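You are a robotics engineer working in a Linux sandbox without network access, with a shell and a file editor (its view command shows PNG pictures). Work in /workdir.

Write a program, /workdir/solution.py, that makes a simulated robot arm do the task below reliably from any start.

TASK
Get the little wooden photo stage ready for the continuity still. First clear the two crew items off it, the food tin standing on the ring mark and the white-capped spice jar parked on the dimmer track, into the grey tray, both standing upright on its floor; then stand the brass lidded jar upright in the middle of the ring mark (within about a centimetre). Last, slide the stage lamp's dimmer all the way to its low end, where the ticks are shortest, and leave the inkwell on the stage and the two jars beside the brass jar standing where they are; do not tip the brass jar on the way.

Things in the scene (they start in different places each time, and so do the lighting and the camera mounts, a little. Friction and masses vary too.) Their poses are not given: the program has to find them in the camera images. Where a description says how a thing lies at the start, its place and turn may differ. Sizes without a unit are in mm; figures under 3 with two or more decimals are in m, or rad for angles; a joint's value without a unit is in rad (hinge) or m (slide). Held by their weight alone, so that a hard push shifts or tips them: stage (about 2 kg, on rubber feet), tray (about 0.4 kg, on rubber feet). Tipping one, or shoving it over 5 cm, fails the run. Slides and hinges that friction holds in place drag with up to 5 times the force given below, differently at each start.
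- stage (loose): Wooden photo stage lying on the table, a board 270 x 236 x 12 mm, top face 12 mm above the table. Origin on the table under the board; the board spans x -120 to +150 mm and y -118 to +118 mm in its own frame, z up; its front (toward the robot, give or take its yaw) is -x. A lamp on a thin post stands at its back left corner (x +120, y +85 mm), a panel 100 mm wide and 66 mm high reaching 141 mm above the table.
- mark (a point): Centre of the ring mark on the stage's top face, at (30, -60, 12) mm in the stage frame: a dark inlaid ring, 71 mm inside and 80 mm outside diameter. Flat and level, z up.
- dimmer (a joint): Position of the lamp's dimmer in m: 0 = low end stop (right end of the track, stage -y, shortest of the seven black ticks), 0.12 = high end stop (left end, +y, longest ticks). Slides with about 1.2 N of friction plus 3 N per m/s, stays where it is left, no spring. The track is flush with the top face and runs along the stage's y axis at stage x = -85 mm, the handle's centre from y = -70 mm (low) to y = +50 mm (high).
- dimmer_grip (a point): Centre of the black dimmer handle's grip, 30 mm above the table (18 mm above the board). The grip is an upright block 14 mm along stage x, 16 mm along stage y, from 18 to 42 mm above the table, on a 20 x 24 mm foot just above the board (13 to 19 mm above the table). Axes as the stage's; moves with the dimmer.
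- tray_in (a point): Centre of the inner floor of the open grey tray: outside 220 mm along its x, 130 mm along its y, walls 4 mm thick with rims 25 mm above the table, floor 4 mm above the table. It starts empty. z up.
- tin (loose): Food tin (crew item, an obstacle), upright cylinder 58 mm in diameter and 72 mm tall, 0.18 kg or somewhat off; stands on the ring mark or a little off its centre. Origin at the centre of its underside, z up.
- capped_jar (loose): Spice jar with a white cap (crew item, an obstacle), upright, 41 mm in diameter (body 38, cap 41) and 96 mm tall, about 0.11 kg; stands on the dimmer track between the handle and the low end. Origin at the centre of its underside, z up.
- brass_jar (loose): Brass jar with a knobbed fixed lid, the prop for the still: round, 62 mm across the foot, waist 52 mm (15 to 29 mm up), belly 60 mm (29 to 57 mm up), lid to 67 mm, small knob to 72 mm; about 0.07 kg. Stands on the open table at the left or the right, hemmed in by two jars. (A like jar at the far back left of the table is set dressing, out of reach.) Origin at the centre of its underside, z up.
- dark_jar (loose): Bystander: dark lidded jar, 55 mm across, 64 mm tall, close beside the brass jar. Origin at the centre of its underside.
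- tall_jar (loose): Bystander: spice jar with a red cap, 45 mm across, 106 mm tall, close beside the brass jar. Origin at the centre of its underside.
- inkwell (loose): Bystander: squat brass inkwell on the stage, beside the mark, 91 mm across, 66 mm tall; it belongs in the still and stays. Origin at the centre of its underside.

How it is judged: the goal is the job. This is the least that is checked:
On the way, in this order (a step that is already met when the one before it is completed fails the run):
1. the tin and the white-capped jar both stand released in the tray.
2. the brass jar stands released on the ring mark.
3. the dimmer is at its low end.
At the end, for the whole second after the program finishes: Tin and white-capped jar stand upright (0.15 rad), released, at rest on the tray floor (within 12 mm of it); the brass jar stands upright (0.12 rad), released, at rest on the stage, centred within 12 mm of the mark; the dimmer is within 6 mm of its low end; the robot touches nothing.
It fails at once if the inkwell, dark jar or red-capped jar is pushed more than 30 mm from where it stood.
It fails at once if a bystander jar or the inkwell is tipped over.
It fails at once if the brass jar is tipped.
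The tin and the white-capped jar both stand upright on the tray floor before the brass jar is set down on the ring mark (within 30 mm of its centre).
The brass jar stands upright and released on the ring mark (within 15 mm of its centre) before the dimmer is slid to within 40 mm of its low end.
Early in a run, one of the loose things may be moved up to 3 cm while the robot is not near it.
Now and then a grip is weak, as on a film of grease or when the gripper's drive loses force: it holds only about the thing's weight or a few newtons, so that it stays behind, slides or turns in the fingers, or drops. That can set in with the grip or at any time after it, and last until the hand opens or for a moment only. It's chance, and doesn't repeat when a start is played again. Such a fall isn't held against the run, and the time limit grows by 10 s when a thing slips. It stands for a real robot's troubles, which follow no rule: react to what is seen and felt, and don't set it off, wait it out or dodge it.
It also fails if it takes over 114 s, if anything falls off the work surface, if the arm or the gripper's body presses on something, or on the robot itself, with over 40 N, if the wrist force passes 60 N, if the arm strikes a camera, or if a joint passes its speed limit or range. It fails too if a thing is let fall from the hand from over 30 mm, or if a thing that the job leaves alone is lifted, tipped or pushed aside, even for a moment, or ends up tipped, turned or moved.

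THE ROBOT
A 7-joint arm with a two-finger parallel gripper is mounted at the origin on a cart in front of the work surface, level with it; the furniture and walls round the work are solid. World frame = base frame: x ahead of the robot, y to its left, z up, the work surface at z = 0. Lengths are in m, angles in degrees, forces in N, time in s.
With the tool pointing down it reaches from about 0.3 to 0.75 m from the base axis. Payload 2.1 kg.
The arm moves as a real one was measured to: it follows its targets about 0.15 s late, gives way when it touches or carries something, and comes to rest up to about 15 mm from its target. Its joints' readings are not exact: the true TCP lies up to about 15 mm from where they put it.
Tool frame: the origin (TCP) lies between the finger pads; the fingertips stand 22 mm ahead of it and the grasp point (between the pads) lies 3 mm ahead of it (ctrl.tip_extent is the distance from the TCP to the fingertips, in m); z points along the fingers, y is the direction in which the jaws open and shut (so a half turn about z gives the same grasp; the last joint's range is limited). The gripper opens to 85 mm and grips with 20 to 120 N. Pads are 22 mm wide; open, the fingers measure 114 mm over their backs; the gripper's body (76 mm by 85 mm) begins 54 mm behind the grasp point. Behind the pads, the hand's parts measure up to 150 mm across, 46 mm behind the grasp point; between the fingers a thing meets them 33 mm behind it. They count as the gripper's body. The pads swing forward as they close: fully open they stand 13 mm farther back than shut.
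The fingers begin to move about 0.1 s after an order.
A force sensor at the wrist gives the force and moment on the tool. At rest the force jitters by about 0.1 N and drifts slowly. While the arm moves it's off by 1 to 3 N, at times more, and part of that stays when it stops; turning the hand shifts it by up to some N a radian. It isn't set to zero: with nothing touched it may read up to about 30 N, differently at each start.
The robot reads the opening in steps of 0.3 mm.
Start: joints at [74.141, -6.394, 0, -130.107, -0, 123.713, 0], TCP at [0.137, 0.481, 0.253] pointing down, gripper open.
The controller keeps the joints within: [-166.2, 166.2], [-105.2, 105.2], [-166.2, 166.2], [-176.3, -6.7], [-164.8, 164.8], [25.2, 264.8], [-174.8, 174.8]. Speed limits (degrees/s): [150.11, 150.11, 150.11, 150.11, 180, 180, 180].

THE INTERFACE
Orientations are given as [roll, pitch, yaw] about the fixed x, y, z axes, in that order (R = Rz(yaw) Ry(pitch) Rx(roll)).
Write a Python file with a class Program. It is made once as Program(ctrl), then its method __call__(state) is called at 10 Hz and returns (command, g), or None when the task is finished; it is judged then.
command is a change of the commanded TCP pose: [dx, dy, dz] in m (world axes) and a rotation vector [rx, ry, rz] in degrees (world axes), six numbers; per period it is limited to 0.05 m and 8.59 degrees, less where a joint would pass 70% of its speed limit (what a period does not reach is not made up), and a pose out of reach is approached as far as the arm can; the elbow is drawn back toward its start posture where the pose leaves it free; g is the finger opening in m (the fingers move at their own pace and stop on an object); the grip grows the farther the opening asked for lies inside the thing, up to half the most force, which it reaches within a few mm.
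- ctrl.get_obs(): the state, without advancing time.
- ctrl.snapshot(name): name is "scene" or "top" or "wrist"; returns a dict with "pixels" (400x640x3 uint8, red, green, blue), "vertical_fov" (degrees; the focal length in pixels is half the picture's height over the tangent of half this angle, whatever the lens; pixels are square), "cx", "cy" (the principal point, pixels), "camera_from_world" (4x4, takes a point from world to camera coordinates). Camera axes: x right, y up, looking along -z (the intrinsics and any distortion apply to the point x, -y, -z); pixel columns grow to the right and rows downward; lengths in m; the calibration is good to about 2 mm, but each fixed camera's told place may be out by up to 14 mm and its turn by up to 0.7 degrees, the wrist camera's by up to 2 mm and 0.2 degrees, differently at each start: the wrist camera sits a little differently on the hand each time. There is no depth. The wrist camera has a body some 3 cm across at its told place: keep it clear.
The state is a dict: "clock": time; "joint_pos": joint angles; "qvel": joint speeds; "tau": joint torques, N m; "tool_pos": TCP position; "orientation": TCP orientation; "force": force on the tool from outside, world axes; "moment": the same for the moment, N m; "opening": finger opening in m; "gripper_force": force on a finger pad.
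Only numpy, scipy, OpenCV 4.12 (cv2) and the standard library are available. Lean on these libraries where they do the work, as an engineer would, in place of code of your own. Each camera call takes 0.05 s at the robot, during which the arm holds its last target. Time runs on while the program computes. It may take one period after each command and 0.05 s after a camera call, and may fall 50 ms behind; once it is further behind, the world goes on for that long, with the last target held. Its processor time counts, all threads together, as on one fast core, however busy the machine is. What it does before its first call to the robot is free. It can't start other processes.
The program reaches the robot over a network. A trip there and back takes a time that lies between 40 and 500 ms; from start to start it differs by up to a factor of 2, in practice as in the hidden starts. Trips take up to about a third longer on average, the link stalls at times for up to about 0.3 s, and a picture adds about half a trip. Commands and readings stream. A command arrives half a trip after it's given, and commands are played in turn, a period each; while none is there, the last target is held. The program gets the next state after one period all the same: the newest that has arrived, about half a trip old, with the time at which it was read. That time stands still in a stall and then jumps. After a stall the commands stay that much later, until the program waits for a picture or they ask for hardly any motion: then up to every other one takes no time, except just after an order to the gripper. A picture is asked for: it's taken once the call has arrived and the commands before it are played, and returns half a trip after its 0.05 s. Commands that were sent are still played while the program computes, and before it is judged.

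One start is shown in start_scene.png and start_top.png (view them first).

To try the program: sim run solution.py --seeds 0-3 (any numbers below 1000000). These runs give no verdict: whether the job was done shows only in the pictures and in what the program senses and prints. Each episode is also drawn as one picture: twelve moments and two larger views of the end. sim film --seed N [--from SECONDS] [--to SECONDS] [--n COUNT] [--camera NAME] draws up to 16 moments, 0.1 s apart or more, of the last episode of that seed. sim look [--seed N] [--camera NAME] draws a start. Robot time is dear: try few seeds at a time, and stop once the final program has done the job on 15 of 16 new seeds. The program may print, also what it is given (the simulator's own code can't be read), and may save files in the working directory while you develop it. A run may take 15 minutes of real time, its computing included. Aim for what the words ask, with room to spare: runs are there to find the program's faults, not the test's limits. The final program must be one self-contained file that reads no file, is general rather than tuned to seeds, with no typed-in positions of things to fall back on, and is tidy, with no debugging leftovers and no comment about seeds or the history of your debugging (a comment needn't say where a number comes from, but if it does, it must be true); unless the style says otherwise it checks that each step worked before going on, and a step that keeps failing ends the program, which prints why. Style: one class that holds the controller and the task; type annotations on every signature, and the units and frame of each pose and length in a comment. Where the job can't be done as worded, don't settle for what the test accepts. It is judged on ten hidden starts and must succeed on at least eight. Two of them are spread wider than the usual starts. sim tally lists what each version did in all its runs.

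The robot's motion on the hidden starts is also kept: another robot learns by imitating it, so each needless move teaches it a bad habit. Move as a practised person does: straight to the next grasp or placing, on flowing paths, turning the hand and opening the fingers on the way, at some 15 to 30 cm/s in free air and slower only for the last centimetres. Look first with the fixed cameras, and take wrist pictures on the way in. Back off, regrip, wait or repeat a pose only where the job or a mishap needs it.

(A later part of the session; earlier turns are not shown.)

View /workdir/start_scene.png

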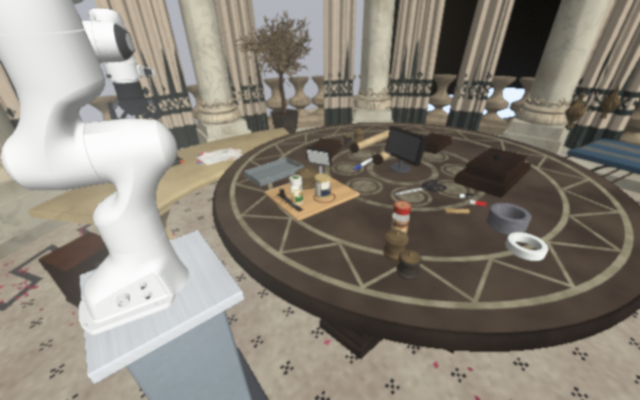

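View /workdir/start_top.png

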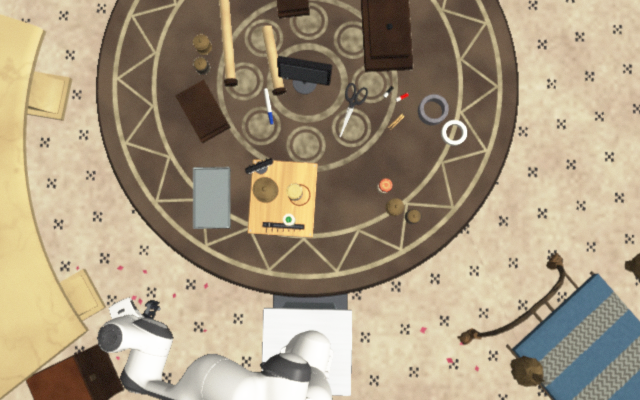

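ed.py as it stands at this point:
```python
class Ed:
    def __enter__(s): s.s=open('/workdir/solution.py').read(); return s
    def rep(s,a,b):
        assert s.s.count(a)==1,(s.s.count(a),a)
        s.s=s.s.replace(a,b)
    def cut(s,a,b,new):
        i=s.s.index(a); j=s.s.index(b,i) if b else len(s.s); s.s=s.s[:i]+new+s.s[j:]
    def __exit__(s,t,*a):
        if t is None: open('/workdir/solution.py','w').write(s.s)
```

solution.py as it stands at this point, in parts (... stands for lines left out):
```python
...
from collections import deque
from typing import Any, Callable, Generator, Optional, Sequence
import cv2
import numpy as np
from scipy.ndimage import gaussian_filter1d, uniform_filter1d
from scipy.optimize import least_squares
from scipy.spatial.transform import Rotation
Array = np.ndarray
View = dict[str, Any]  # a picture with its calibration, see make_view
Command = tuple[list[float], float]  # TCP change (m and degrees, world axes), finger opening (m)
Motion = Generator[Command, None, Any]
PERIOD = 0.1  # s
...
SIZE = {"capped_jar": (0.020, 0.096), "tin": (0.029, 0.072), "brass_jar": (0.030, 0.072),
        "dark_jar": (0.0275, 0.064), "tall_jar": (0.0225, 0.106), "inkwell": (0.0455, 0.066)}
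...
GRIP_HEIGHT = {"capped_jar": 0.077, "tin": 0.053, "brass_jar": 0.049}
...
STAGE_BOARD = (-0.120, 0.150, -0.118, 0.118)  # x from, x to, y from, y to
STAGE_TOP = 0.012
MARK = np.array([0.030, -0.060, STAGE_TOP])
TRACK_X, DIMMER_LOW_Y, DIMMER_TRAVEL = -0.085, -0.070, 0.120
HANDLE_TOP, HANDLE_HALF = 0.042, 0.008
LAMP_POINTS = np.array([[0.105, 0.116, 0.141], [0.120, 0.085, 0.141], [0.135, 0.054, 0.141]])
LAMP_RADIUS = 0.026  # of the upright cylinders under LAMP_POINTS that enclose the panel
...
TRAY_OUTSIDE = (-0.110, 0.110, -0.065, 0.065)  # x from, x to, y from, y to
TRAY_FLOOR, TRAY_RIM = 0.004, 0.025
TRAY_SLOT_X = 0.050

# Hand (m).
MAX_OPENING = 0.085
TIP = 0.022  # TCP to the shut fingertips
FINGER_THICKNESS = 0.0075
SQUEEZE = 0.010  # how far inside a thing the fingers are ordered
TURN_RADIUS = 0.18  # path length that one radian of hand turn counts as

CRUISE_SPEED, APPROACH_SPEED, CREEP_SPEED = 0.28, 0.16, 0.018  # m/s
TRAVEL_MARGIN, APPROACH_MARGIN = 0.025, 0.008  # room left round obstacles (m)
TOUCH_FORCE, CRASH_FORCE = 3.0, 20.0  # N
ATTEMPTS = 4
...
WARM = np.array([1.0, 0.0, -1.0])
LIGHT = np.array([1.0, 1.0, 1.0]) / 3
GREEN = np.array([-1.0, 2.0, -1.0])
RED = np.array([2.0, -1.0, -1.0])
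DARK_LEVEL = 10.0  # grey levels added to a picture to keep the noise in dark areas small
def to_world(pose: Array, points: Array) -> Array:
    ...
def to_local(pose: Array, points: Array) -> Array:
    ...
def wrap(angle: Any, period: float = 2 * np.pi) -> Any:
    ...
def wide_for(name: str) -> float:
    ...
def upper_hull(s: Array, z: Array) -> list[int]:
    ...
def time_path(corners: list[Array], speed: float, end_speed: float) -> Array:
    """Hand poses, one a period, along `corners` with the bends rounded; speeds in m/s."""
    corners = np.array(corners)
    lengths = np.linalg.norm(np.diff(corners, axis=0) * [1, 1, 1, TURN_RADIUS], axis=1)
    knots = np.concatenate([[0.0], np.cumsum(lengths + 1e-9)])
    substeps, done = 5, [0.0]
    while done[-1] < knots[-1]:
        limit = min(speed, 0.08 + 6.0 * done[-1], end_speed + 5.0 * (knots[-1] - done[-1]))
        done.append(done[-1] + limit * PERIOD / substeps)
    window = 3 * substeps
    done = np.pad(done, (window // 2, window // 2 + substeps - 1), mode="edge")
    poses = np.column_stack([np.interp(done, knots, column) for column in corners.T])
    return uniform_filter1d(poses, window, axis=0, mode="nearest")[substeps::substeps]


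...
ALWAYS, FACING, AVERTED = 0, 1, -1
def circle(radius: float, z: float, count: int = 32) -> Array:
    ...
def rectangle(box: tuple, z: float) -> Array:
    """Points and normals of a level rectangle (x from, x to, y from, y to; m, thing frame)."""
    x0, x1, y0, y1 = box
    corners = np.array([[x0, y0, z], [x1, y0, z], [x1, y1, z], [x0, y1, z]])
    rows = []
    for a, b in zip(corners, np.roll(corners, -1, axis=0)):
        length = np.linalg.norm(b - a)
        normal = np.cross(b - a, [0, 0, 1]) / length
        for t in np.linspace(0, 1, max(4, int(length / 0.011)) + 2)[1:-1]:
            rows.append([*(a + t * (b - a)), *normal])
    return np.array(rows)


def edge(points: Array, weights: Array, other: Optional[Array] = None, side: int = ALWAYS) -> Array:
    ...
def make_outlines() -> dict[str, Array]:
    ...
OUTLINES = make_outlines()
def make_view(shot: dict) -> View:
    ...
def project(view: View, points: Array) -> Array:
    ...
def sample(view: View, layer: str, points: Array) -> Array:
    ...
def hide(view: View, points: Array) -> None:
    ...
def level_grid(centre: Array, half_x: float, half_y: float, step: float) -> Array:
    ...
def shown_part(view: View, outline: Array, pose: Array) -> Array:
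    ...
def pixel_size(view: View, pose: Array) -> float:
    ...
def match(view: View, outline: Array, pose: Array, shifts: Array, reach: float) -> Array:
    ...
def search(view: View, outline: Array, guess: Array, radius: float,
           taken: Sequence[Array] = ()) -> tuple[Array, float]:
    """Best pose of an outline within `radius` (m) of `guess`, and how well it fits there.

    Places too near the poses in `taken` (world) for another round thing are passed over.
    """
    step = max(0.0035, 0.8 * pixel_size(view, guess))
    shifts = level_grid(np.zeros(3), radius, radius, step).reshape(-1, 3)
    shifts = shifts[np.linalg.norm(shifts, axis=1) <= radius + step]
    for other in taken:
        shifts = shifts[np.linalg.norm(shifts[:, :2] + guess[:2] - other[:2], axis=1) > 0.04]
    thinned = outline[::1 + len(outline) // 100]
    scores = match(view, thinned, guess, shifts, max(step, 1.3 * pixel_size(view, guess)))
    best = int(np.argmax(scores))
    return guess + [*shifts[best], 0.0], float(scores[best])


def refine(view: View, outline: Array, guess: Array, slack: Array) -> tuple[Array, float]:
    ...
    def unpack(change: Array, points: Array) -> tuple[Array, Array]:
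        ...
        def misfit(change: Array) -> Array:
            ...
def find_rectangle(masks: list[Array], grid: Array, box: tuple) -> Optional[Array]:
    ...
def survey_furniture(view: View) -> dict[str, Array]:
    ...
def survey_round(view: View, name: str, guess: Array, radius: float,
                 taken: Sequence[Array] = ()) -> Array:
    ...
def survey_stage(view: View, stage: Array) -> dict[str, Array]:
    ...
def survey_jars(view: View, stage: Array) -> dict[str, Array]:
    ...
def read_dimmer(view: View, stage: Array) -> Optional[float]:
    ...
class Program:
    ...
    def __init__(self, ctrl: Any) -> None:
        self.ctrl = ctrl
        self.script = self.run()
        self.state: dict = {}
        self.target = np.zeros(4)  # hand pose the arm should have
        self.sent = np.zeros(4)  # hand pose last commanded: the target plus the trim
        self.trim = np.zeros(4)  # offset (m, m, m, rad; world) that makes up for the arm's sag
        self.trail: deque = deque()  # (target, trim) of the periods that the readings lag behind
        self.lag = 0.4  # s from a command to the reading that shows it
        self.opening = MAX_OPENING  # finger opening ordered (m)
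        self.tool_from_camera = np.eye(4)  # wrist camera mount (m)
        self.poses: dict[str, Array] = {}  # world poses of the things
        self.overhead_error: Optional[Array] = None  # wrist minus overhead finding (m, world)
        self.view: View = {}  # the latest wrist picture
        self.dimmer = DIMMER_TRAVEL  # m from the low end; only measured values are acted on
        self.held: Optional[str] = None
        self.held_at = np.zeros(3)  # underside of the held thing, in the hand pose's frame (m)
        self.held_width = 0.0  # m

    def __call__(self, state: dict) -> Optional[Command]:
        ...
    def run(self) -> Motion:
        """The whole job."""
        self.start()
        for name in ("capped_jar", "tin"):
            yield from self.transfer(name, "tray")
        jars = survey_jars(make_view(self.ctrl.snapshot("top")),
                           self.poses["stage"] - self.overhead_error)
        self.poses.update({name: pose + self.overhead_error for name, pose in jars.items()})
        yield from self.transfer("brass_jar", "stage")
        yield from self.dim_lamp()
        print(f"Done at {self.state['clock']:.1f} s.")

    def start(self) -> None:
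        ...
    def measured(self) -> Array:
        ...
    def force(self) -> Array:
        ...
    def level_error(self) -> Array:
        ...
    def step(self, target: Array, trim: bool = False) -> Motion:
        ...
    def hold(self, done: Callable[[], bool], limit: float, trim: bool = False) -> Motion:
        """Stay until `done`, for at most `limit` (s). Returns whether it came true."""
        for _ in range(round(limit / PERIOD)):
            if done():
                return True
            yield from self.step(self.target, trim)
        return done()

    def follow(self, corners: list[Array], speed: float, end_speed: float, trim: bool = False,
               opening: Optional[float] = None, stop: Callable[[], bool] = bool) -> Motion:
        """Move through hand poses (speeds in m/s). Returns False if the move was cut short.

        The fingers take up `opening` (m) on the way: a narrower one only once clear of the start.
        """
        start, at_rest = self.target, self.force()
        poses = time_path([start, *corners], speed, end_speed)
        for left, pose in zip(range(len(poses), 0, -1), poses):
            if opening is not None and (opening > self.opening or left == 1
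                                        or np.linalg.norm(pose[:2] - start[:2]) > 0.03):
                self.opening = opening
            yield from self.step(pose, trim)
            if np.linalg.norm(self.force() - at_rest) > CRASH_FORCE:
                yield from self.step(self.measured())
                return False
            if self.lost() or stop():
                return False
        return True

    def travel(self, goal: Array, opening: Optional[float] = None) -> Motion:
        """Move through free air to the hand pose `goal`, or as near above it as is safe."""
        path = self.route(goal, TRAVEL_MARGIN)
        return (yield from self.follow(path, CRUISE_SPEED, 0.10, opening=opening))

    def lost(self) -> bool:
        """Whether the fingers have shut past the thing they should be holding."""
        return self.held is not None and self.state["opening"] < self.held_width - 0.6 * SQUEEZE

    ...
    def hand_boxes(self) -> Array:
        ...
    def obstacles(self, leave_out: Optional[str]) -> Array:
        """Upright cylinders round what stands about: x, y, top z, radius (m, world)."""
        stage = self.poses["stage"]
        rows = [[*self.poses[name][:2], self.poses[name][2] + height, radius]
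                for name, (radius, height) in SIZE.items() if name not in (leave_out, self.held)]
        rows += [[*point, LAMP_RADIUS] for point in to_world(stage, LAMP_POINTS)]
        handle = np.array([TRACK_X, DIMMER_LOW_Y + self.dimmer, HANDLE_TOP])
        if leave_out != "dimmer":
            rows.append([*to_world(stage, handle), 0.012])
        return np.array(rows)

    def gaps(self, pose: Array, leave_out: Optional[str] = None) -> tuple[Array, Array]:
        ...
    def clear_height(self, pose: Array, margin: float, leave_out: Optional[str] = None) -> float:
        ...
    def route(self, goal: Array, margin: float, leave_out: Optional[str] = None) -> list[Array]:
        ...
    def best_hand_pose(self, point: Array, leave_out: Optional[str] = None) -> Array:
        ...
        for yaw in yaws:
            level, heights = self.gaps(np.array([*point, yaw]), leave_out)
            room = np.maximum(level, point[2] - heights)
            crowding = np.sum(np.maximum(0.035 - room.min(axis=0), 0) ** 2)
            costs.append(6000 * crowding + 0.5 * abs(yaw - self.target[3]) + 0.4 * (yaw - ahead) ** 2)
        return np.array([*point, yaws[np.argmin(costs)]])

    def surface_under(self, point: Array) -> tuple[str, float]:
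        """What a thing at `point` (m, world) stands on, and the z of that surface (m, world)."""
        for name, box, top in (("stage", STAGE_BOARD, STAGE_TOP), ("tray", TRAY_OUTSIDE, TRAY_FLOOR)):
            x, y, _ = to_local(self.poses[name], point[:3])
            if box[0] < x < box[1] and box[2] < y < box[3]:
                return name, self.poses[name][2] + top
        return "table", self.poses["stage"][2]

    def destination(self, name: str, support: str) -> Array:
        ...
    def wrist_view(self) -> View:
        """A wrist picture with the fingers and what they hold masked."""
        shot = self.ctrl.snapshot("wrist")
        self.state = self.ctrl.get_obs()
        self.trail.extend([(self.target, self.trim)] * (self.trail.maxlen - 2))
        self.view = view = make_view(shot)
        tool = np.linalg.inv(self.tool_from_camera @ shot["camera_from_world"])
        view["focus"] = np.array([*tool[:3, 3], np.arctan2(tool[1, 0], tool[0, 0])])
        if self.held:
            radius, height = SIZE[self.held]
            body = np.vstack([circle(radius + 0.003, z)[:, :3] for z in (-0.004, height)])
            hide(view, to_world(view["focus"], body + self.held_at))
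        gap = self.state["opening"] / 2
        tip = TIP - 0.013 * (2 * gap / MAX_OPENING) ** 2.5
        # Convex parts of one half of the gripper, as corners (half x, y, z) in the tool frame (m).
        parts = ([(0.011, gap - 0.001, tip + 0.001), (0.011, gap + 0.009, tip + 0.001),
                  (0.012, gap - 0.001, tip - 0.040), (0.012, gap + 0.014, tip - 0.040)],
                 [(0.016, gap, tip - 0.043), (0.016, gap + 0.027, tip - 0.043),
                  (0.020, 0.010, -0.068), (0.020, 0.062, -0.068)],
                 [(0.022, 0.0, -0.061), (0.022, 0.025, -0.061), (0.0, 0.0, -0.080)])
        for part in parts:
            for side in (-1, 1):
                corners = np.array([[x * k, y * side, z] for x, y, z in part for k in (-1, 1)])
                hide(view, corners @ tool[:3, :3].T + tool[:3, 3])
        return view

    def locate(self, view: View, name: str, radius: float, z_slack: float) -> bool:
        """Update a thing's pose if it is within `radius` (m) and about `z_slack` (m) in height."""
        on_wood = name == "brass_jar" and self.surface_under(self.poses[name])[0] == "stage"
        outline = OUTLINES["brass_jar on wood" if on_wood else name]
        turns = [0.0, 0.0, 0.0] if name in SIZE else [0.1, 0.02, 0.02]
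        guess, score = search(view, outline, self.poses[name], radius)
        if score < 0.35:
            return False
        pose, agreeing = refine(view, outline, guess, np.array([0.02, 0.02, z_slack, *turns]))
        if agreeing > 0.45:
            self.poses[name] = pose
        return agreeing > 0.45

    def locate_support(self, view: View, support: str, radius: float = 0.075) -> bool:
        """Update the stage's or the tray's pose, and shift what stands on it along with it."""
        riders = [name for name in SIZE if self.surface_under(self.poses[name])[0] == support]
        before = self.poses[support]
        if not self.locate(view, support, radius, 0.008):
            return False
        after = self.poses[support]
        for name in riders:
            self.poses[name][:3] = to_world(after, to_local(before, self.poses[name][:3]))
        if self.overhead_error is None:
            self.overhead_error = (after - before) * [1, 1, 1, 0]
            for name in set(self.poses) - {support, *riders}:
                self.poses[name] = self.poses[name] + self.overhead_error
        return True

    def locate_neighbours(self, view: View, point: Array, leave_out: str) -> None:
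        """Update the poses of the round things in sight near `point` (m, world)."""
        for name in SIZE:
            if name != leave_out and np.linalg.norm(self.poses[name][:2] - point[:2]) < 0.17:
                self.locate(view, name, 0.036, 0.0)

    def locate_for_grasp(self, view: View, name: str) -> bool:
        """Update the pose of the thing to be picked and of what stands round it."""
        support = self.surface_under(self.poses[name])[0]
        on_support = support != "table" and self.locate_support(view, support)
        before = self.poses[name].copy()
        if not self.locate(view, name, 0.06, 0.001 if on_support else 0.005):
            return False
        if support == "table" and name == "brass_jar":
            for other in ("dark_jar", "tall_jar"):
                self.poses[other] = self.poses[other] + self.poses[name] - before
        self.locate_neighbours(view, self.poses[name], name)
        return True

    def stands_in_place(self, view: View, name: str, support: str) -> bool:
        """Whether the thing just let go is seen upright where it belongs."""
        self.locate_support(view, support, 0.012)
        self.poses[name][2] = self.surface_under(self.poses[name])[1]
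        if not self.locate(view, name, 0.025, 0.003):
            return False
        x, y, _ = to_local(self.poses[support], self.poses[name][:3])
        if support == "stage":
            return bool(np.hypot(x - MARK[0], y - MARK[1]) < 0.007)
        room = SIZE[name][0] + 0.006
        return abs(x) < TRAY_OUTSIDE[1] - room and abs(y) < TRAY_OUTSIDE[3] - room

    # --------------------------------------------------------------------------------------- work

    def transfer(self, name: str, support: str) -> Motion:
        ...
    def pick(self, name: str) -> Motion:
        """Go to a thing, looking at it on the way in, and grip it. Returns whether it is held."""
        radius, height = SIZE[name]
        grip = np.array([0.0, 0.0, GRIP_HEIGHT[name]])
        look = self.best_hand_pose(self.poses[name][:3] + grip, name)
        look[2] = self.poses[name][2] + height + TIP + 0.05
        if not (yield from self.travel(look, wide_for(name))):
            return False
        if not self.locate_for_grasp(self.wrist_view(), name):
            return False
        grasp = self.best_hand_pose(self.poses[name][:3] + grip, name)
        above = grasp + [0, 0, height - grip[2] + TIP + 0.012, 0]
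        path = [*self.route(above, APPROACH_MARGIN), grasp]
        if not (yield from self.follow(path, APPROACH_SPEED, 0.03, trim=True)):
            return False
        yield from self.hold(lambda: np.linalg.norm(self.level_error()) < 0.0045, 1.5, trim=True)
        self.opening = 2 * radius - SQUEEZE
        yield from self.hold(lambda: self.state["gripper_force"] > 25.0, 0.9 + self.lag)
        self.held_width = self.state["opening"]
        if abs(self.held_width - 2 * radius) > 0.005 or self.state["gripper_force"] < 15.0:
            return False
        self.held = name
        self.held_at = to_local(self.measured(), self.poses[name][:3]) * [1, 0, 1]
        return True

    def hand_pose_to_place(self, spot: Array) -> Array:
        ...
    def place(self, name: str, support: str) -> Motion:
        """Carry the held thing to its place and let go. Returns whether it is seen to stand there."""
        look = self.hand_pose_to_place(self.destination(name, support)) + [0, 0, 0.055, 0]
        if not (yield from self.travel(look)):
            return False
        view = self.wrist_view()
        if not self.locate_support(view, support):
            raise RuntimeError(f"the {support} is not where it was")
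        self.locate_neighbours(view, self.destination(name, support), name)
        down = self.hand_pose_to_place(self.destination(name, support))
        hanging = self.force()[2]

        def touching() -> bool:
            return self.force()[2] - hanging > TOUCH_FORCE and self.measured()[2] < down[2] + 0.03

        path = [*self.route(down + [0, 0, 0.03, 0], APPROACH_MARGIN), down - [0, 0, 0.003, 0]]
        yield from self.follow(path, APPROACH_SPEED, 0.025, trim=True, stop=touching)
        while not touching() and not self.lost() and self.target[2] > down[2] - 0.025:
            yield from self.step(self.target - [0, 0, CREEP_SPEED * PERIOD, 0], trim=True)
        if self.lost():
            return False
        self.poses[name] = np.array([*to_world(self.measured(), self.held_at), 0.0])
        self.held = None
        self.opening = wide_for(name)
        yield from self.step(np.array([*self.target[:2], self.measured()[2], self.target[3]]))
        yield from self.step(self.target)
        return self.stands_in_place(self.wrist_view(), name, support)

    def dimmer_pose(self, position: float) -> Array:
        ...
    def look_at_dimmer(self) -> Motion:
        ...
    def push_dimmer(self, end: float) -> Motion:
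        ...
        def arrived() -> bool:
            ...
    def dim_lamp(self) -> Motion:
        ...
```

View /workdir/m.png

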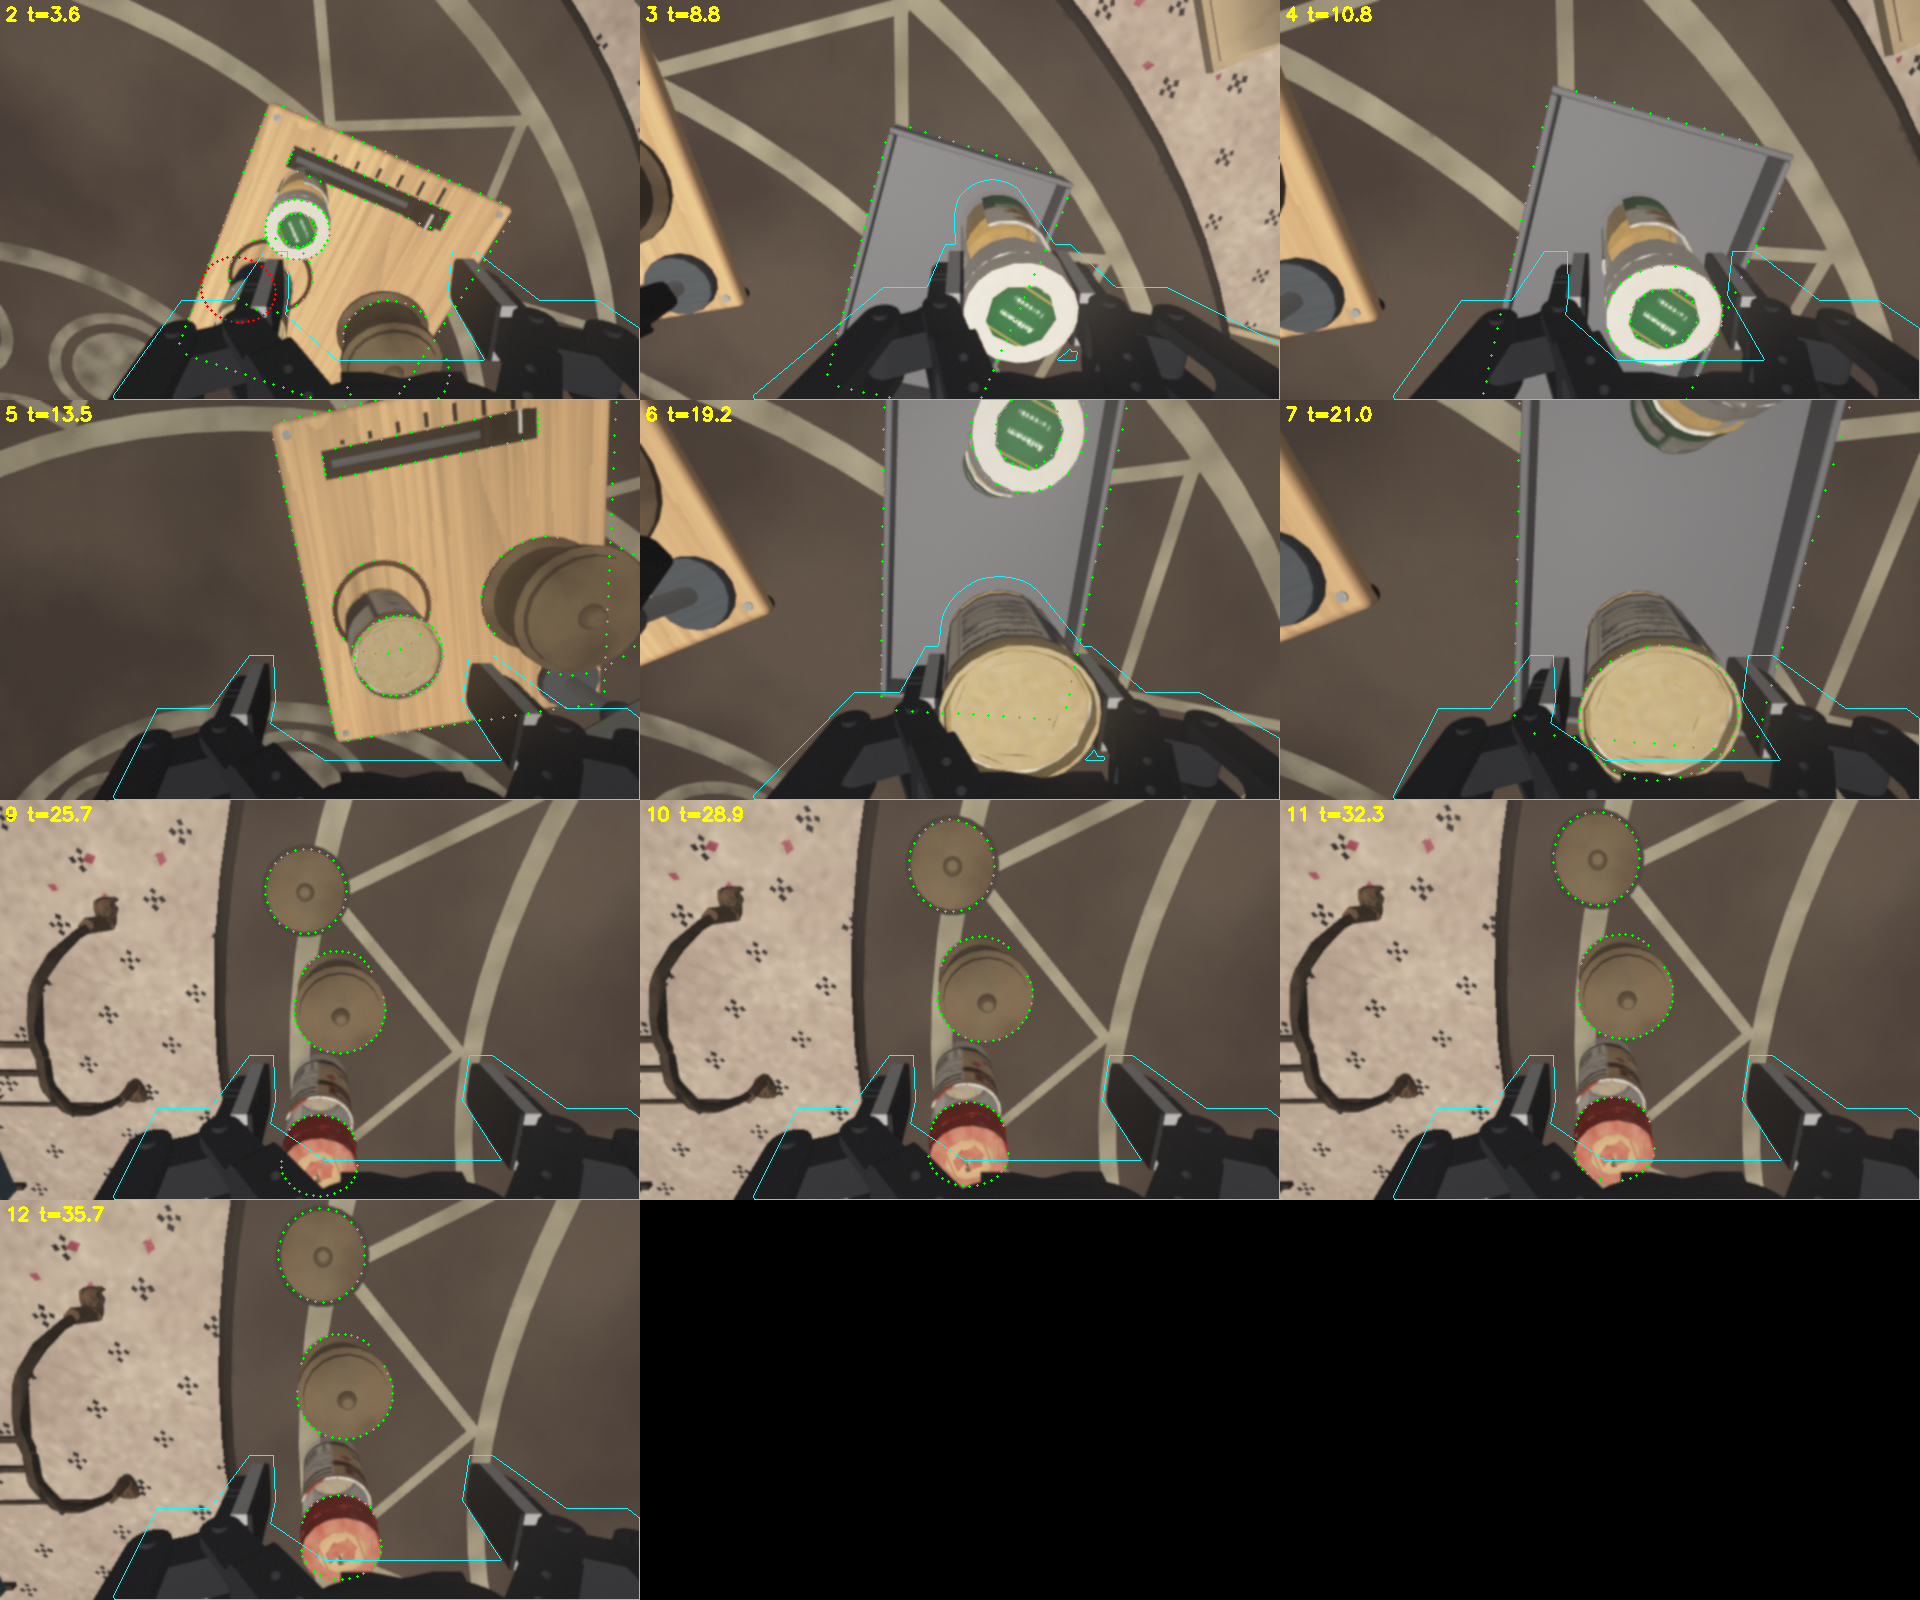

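```bash
cd /workdir; python3 - <<'E'
from ed import Ed
with Ed() as e:
    e.rep("SQUEEZE = 0.010","SQUEEZE = 0.016")
    e.rep('''self.state["opening"] < self.held_width - 0.6 * SQUEEZE''','''self.state["opening"] < self.held_width - 0.005''')
    e.rep('''abs(self.held_width - 2 * radius) > 0.005 or''','''not -0.009 < self.held_width - 2 * radius < 0.004 or''')
    e.rep("end_speed + 5.0 *","end_speed + 4.5 *")
    e.rep("    best = int(np.argmax(scores))","    best = int(np.argmax(scores - 1.5 * np.linalg.norm(shifts, axis=1) * (radius < 0.1)))")
    e.cut('        jars = survey_jars(make_view','        yield from self.transfer("brass','')
    e.rep('''        self.overhead_error: Optional[Array] = None  # wrist minus overhead finding (m, world)\n''','''        self.aligned = False  # whether the overhead findings are yet shifted to agree with the wrist\n''')
    e.cut("        if self.overhead_error is None","        return True",'''        if not self.aligned:
            self.aligned = True
            for name in set(self.poses) - {support, *riders}:
                self.poses[name][:3] += (after - before)[:3]
''')
    e.rep('''        self.trail.extend([(self.target, self.trim)] * (self.trail.maxlen - 2))\n''','')
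    e.cut("    def gaps(","    def surface_under",'''    def gaps(self, poses: Array, leave_out: Optional[str] = None) -> tuple[Array, Array]:
        """Level gaps (m; hand pose, hand box, obstacle) and the TCP z (m) that clears each pair."""
        boxes, obstacles = self.hand_boxes()[:, None], self.obstacles(leave_out)
        spots = np.array([to_local(pose, obstacles[:, :3])[:, :2] for pose in poses])
        outside = np.abs(spots[:, None] - boxes[..., :2]) - boxes[..., 2:4]
        level = np.linalg.norm(np.maximum(outside, 0), axis=-1) - obstacles[:, 3]
        return level, obstacles[:, 2] - boxes[..., 4]

    def route(self, goal: Array, margin: float, bows: Sequence[float] = (0.0,)) -> list[Array]:
        """Hand poses to `goal`, or to a spot above it, that leave `margin` (m) round obstacles.

        The path is lifted only over obstacles, and bent sideways by whichever of `bows` (m) gives
        the shortest and lowest one.
        """
        s = np.linspace(0, 1, 25)
        way = goal - self.target
        sideways = np.array([-way[1], way[0], 0, 0]) / max(np.linalg.norm(way[:2]), 0.3)
        over_rim = self.poses["stage"][2] + TRAY_RIM - self.hand_boxes()[:, 4].min()
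        options = []
        for bow in bows:
            line = self.target + np.outer(s, way) + np.outer(np.sin(np.pi * s), bow * sideways)
            level, heights = self.gaps(line)
            z = np.where(level < margin, np.maximum(heights, over_rim), over_rim).max(axis=(1, 2))
            z += margin
            z[[0, -1]] = np.maximum(z[[0, -1]], line[[0, -1], 2])
            hull = upper_hull(s, z)
            line[:, 2] = np.interp(s, s[hull], z[hull])
            length = np.linalg.norm(np.diff([self.target, *line], axis=0)[:, :3], axis=1).sum()
            reach = np.linalg.norm(line[1:-1, :2], axis=1)
            strain = max(0.32 - reach.min(), reach.max() - 0.72, 0.0)
            options.append((length + z.max() + 3 * strain, line))
        return list(min(options, key=lambda option: option[0])[1])

    def best_hand_pose(self, point: Array, leave_out: Optional[str] = None) -> Array:
        """Hand pose with the TCP at `point` (m, world) that has room to spare for little turning."""
        ahead = np.arctan2(point[1], point[0])
        yaws = np.append(ahead + np.radians(np.arange(-110, 111, 5)), self.target[3])
        poses = np.column_stack([np.tile(point, (len(yaws), 1)), yaws])
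        level, heights = self.gaps(poses, leave_out)
        room = np.maximum(level, point[2] - heights).min(axis=1)
        crowding = np.sum(np.maximum(0.035 - room, 0) ** 2, axis=1)
        costs = 6000 * crowding + 0.5 * np.abs(yaws - self.target[3]) + 0.4 * (yaws - ahead) ** 2
        return poses[np.argmin(costs)]

''')
    e.rep("path = self.route(goal, TRAVEL_MARGIN)","path = self.route(goal, TRAVEL_MARGIN, (0.0, -0.03, 0.03, -0.06, 0.06, -0.10, 0.10))")
    e.rep('''        if leave_out != "dimmer":
            rows.append(''','''        rows.append(''')
    e.cut("    def locate(self","    def locate_support",'''    def locate(self, view: View, name: str, radius: float, z_slack: float,
               in_sight: float = 0.0) -> bool:
        """Update a thing's pose if it is within `radius` (m) and about `z_slack` (m) in height.

        At least the share `in_sight` of its outline must be in the picture and not masked.
        """
        on_wood = name == "brass_jar" and self.surface_under(self.poses[name])[0] == "stage"
        outline = OUTLINES["brass_jar on wood" if on_wood else name]
        turns = [0.0, 0.0, 0.0] if name in SIZE else [0.1, 0.02, 0.02]
        guess, score = search(view, outline, self.poses[name], radius)
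        points = to_world(guess, shown_part(view, outline, guess)[None, :, :3])
        if score < 0.45 or sample(view, "free", points).mean() < in_sight:
            return False
        pose, agreeing = refine(view, outline, guess, np.array([0.02, 0.02, z_slack, *turns]))
        if agreeing > 0.4:
            self.poses[name] = pose
        return agreeing > 0.4

''')
    e.cut("    def locate_neighbours","    def stands_in_place",'''    def locate_neighbours(self, view: View, point: Array, leave_out: str) -> None:
        """Update the poses of the round things in plain sight near `point` (m, world)."""
        for name in SIZE:
            if name != leave_out and np.linalg.norm(self.poses[name][:2] - point[:2]) < 0.17:
                self.locate(view, name, 0.036, 0.0, 0.7)

    def locate_for_grasp(self, view: View, name: str) -> bool:
        """Update the pose of the thing to be picked and of what stands round it."""
        support = self.surface_under(self.poses[name])[0]
        on_support = support != "table" and self.locate_support(view, support)
        before = {key: pose.copy() for key, pose in self.poses.items()}
        if not self.locate(view, name, 0.06, 0.001 if on_support else 0.005, 0.45):
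            return False
        if name == "brass_jar" and support == "table":
            # A neighbour that is out of sight is taken to be off by as much as one that is seen.
            shift, unseen = self.poses[name] - before[name], []
            for other in ("dark_jar", "tall_jar"):
                self.poses[other] = before[other] + shift
                if self.locate(view, other, 0.04, 0.0, 0.4):
                    shift = self.poses[other] - before[other]
                else:
                    unseen.append(other)
            self.poses.update({other: before[other] + shift for other in unseen})
        else:
            self.locate_neighbours(view, self.poses[name], name)
        return True

''')
    e.rep('''        path = [*self.route(down + [0, 0, 0.03, 0], APPROACH_MARGIN), down - [0, 0, 0.003, 0]]
        yield from self.follow(path, APPROACH_SPEED, 0.025, trim=True, stop=touching)
''','''        exact = support == "stage"
        path = [*self.route(down + [0, 0, 0.03, 0], APPROACH_MARGIN), down + [0, 0, 0.002 * exact, 0]]
        yield from self.follow(path, APPROACH_SPEED, 0.025, trim=True, stop=touching)
        if exact:
            yield from self.hold(lambda: np.linalg.norm(self.level_error()) < 0.0035, 1.2, trim=True)
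''')
E
cat solution.py devtail.py > dev.py; sim run dev.py --seeds 1,3,5
```

```text
seed 1: ran (56.22 s, 0.14 s of it while the program computed)
  peaks (forces smoothed over 0.04 s; joint_speed as a share of its limit): {'wrist_N': 12.97, 'joint_speed': 0.44}
  printed:
    32.0 s: the brass_jar is not in its place yet.
    40.1 s: the brass_jar is not in its place yet.
    dimmer 1.3877787807814457e-17
    Done at 54.8 s.
    log 5 lag 0.48
seed 3: ran (44.73 s, 0.36 s of it while the program computed)
  peaks (forces smoothed over 0.04 s; joint_speed as a share of its limit): {'wrist_N': 10.74, 'joint_speed': 0.28}
  printed:
    16.1 s: the tin is not in its place yet.
    19.1 s: the tin is not in its place yet.
    dimmer 1.3877787807814457e-17
    Done at 43.3 s.
    log 3 lag 0.46
seed 5: ran (39.84 s, 0.11 s of it while the program computed)
  peaks (forces smoothed over 0.04 s; joint_speed as a share of its limit): {'wrist_N': 8.42, 'joint_speed': 0.36}
  printed:
    dimmer 1.3877787807814457e-17
    Done at 38.4 s.
    log 4 lag 0.46
seed 1 drawn, picture: /workdir/pics/film_7_1.png
seed 3 drawn, picture: /workdir/pics/film_7_3.png
seed 5 drawn, picture: /workdir/pics/film_7_5.png
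3 run
```

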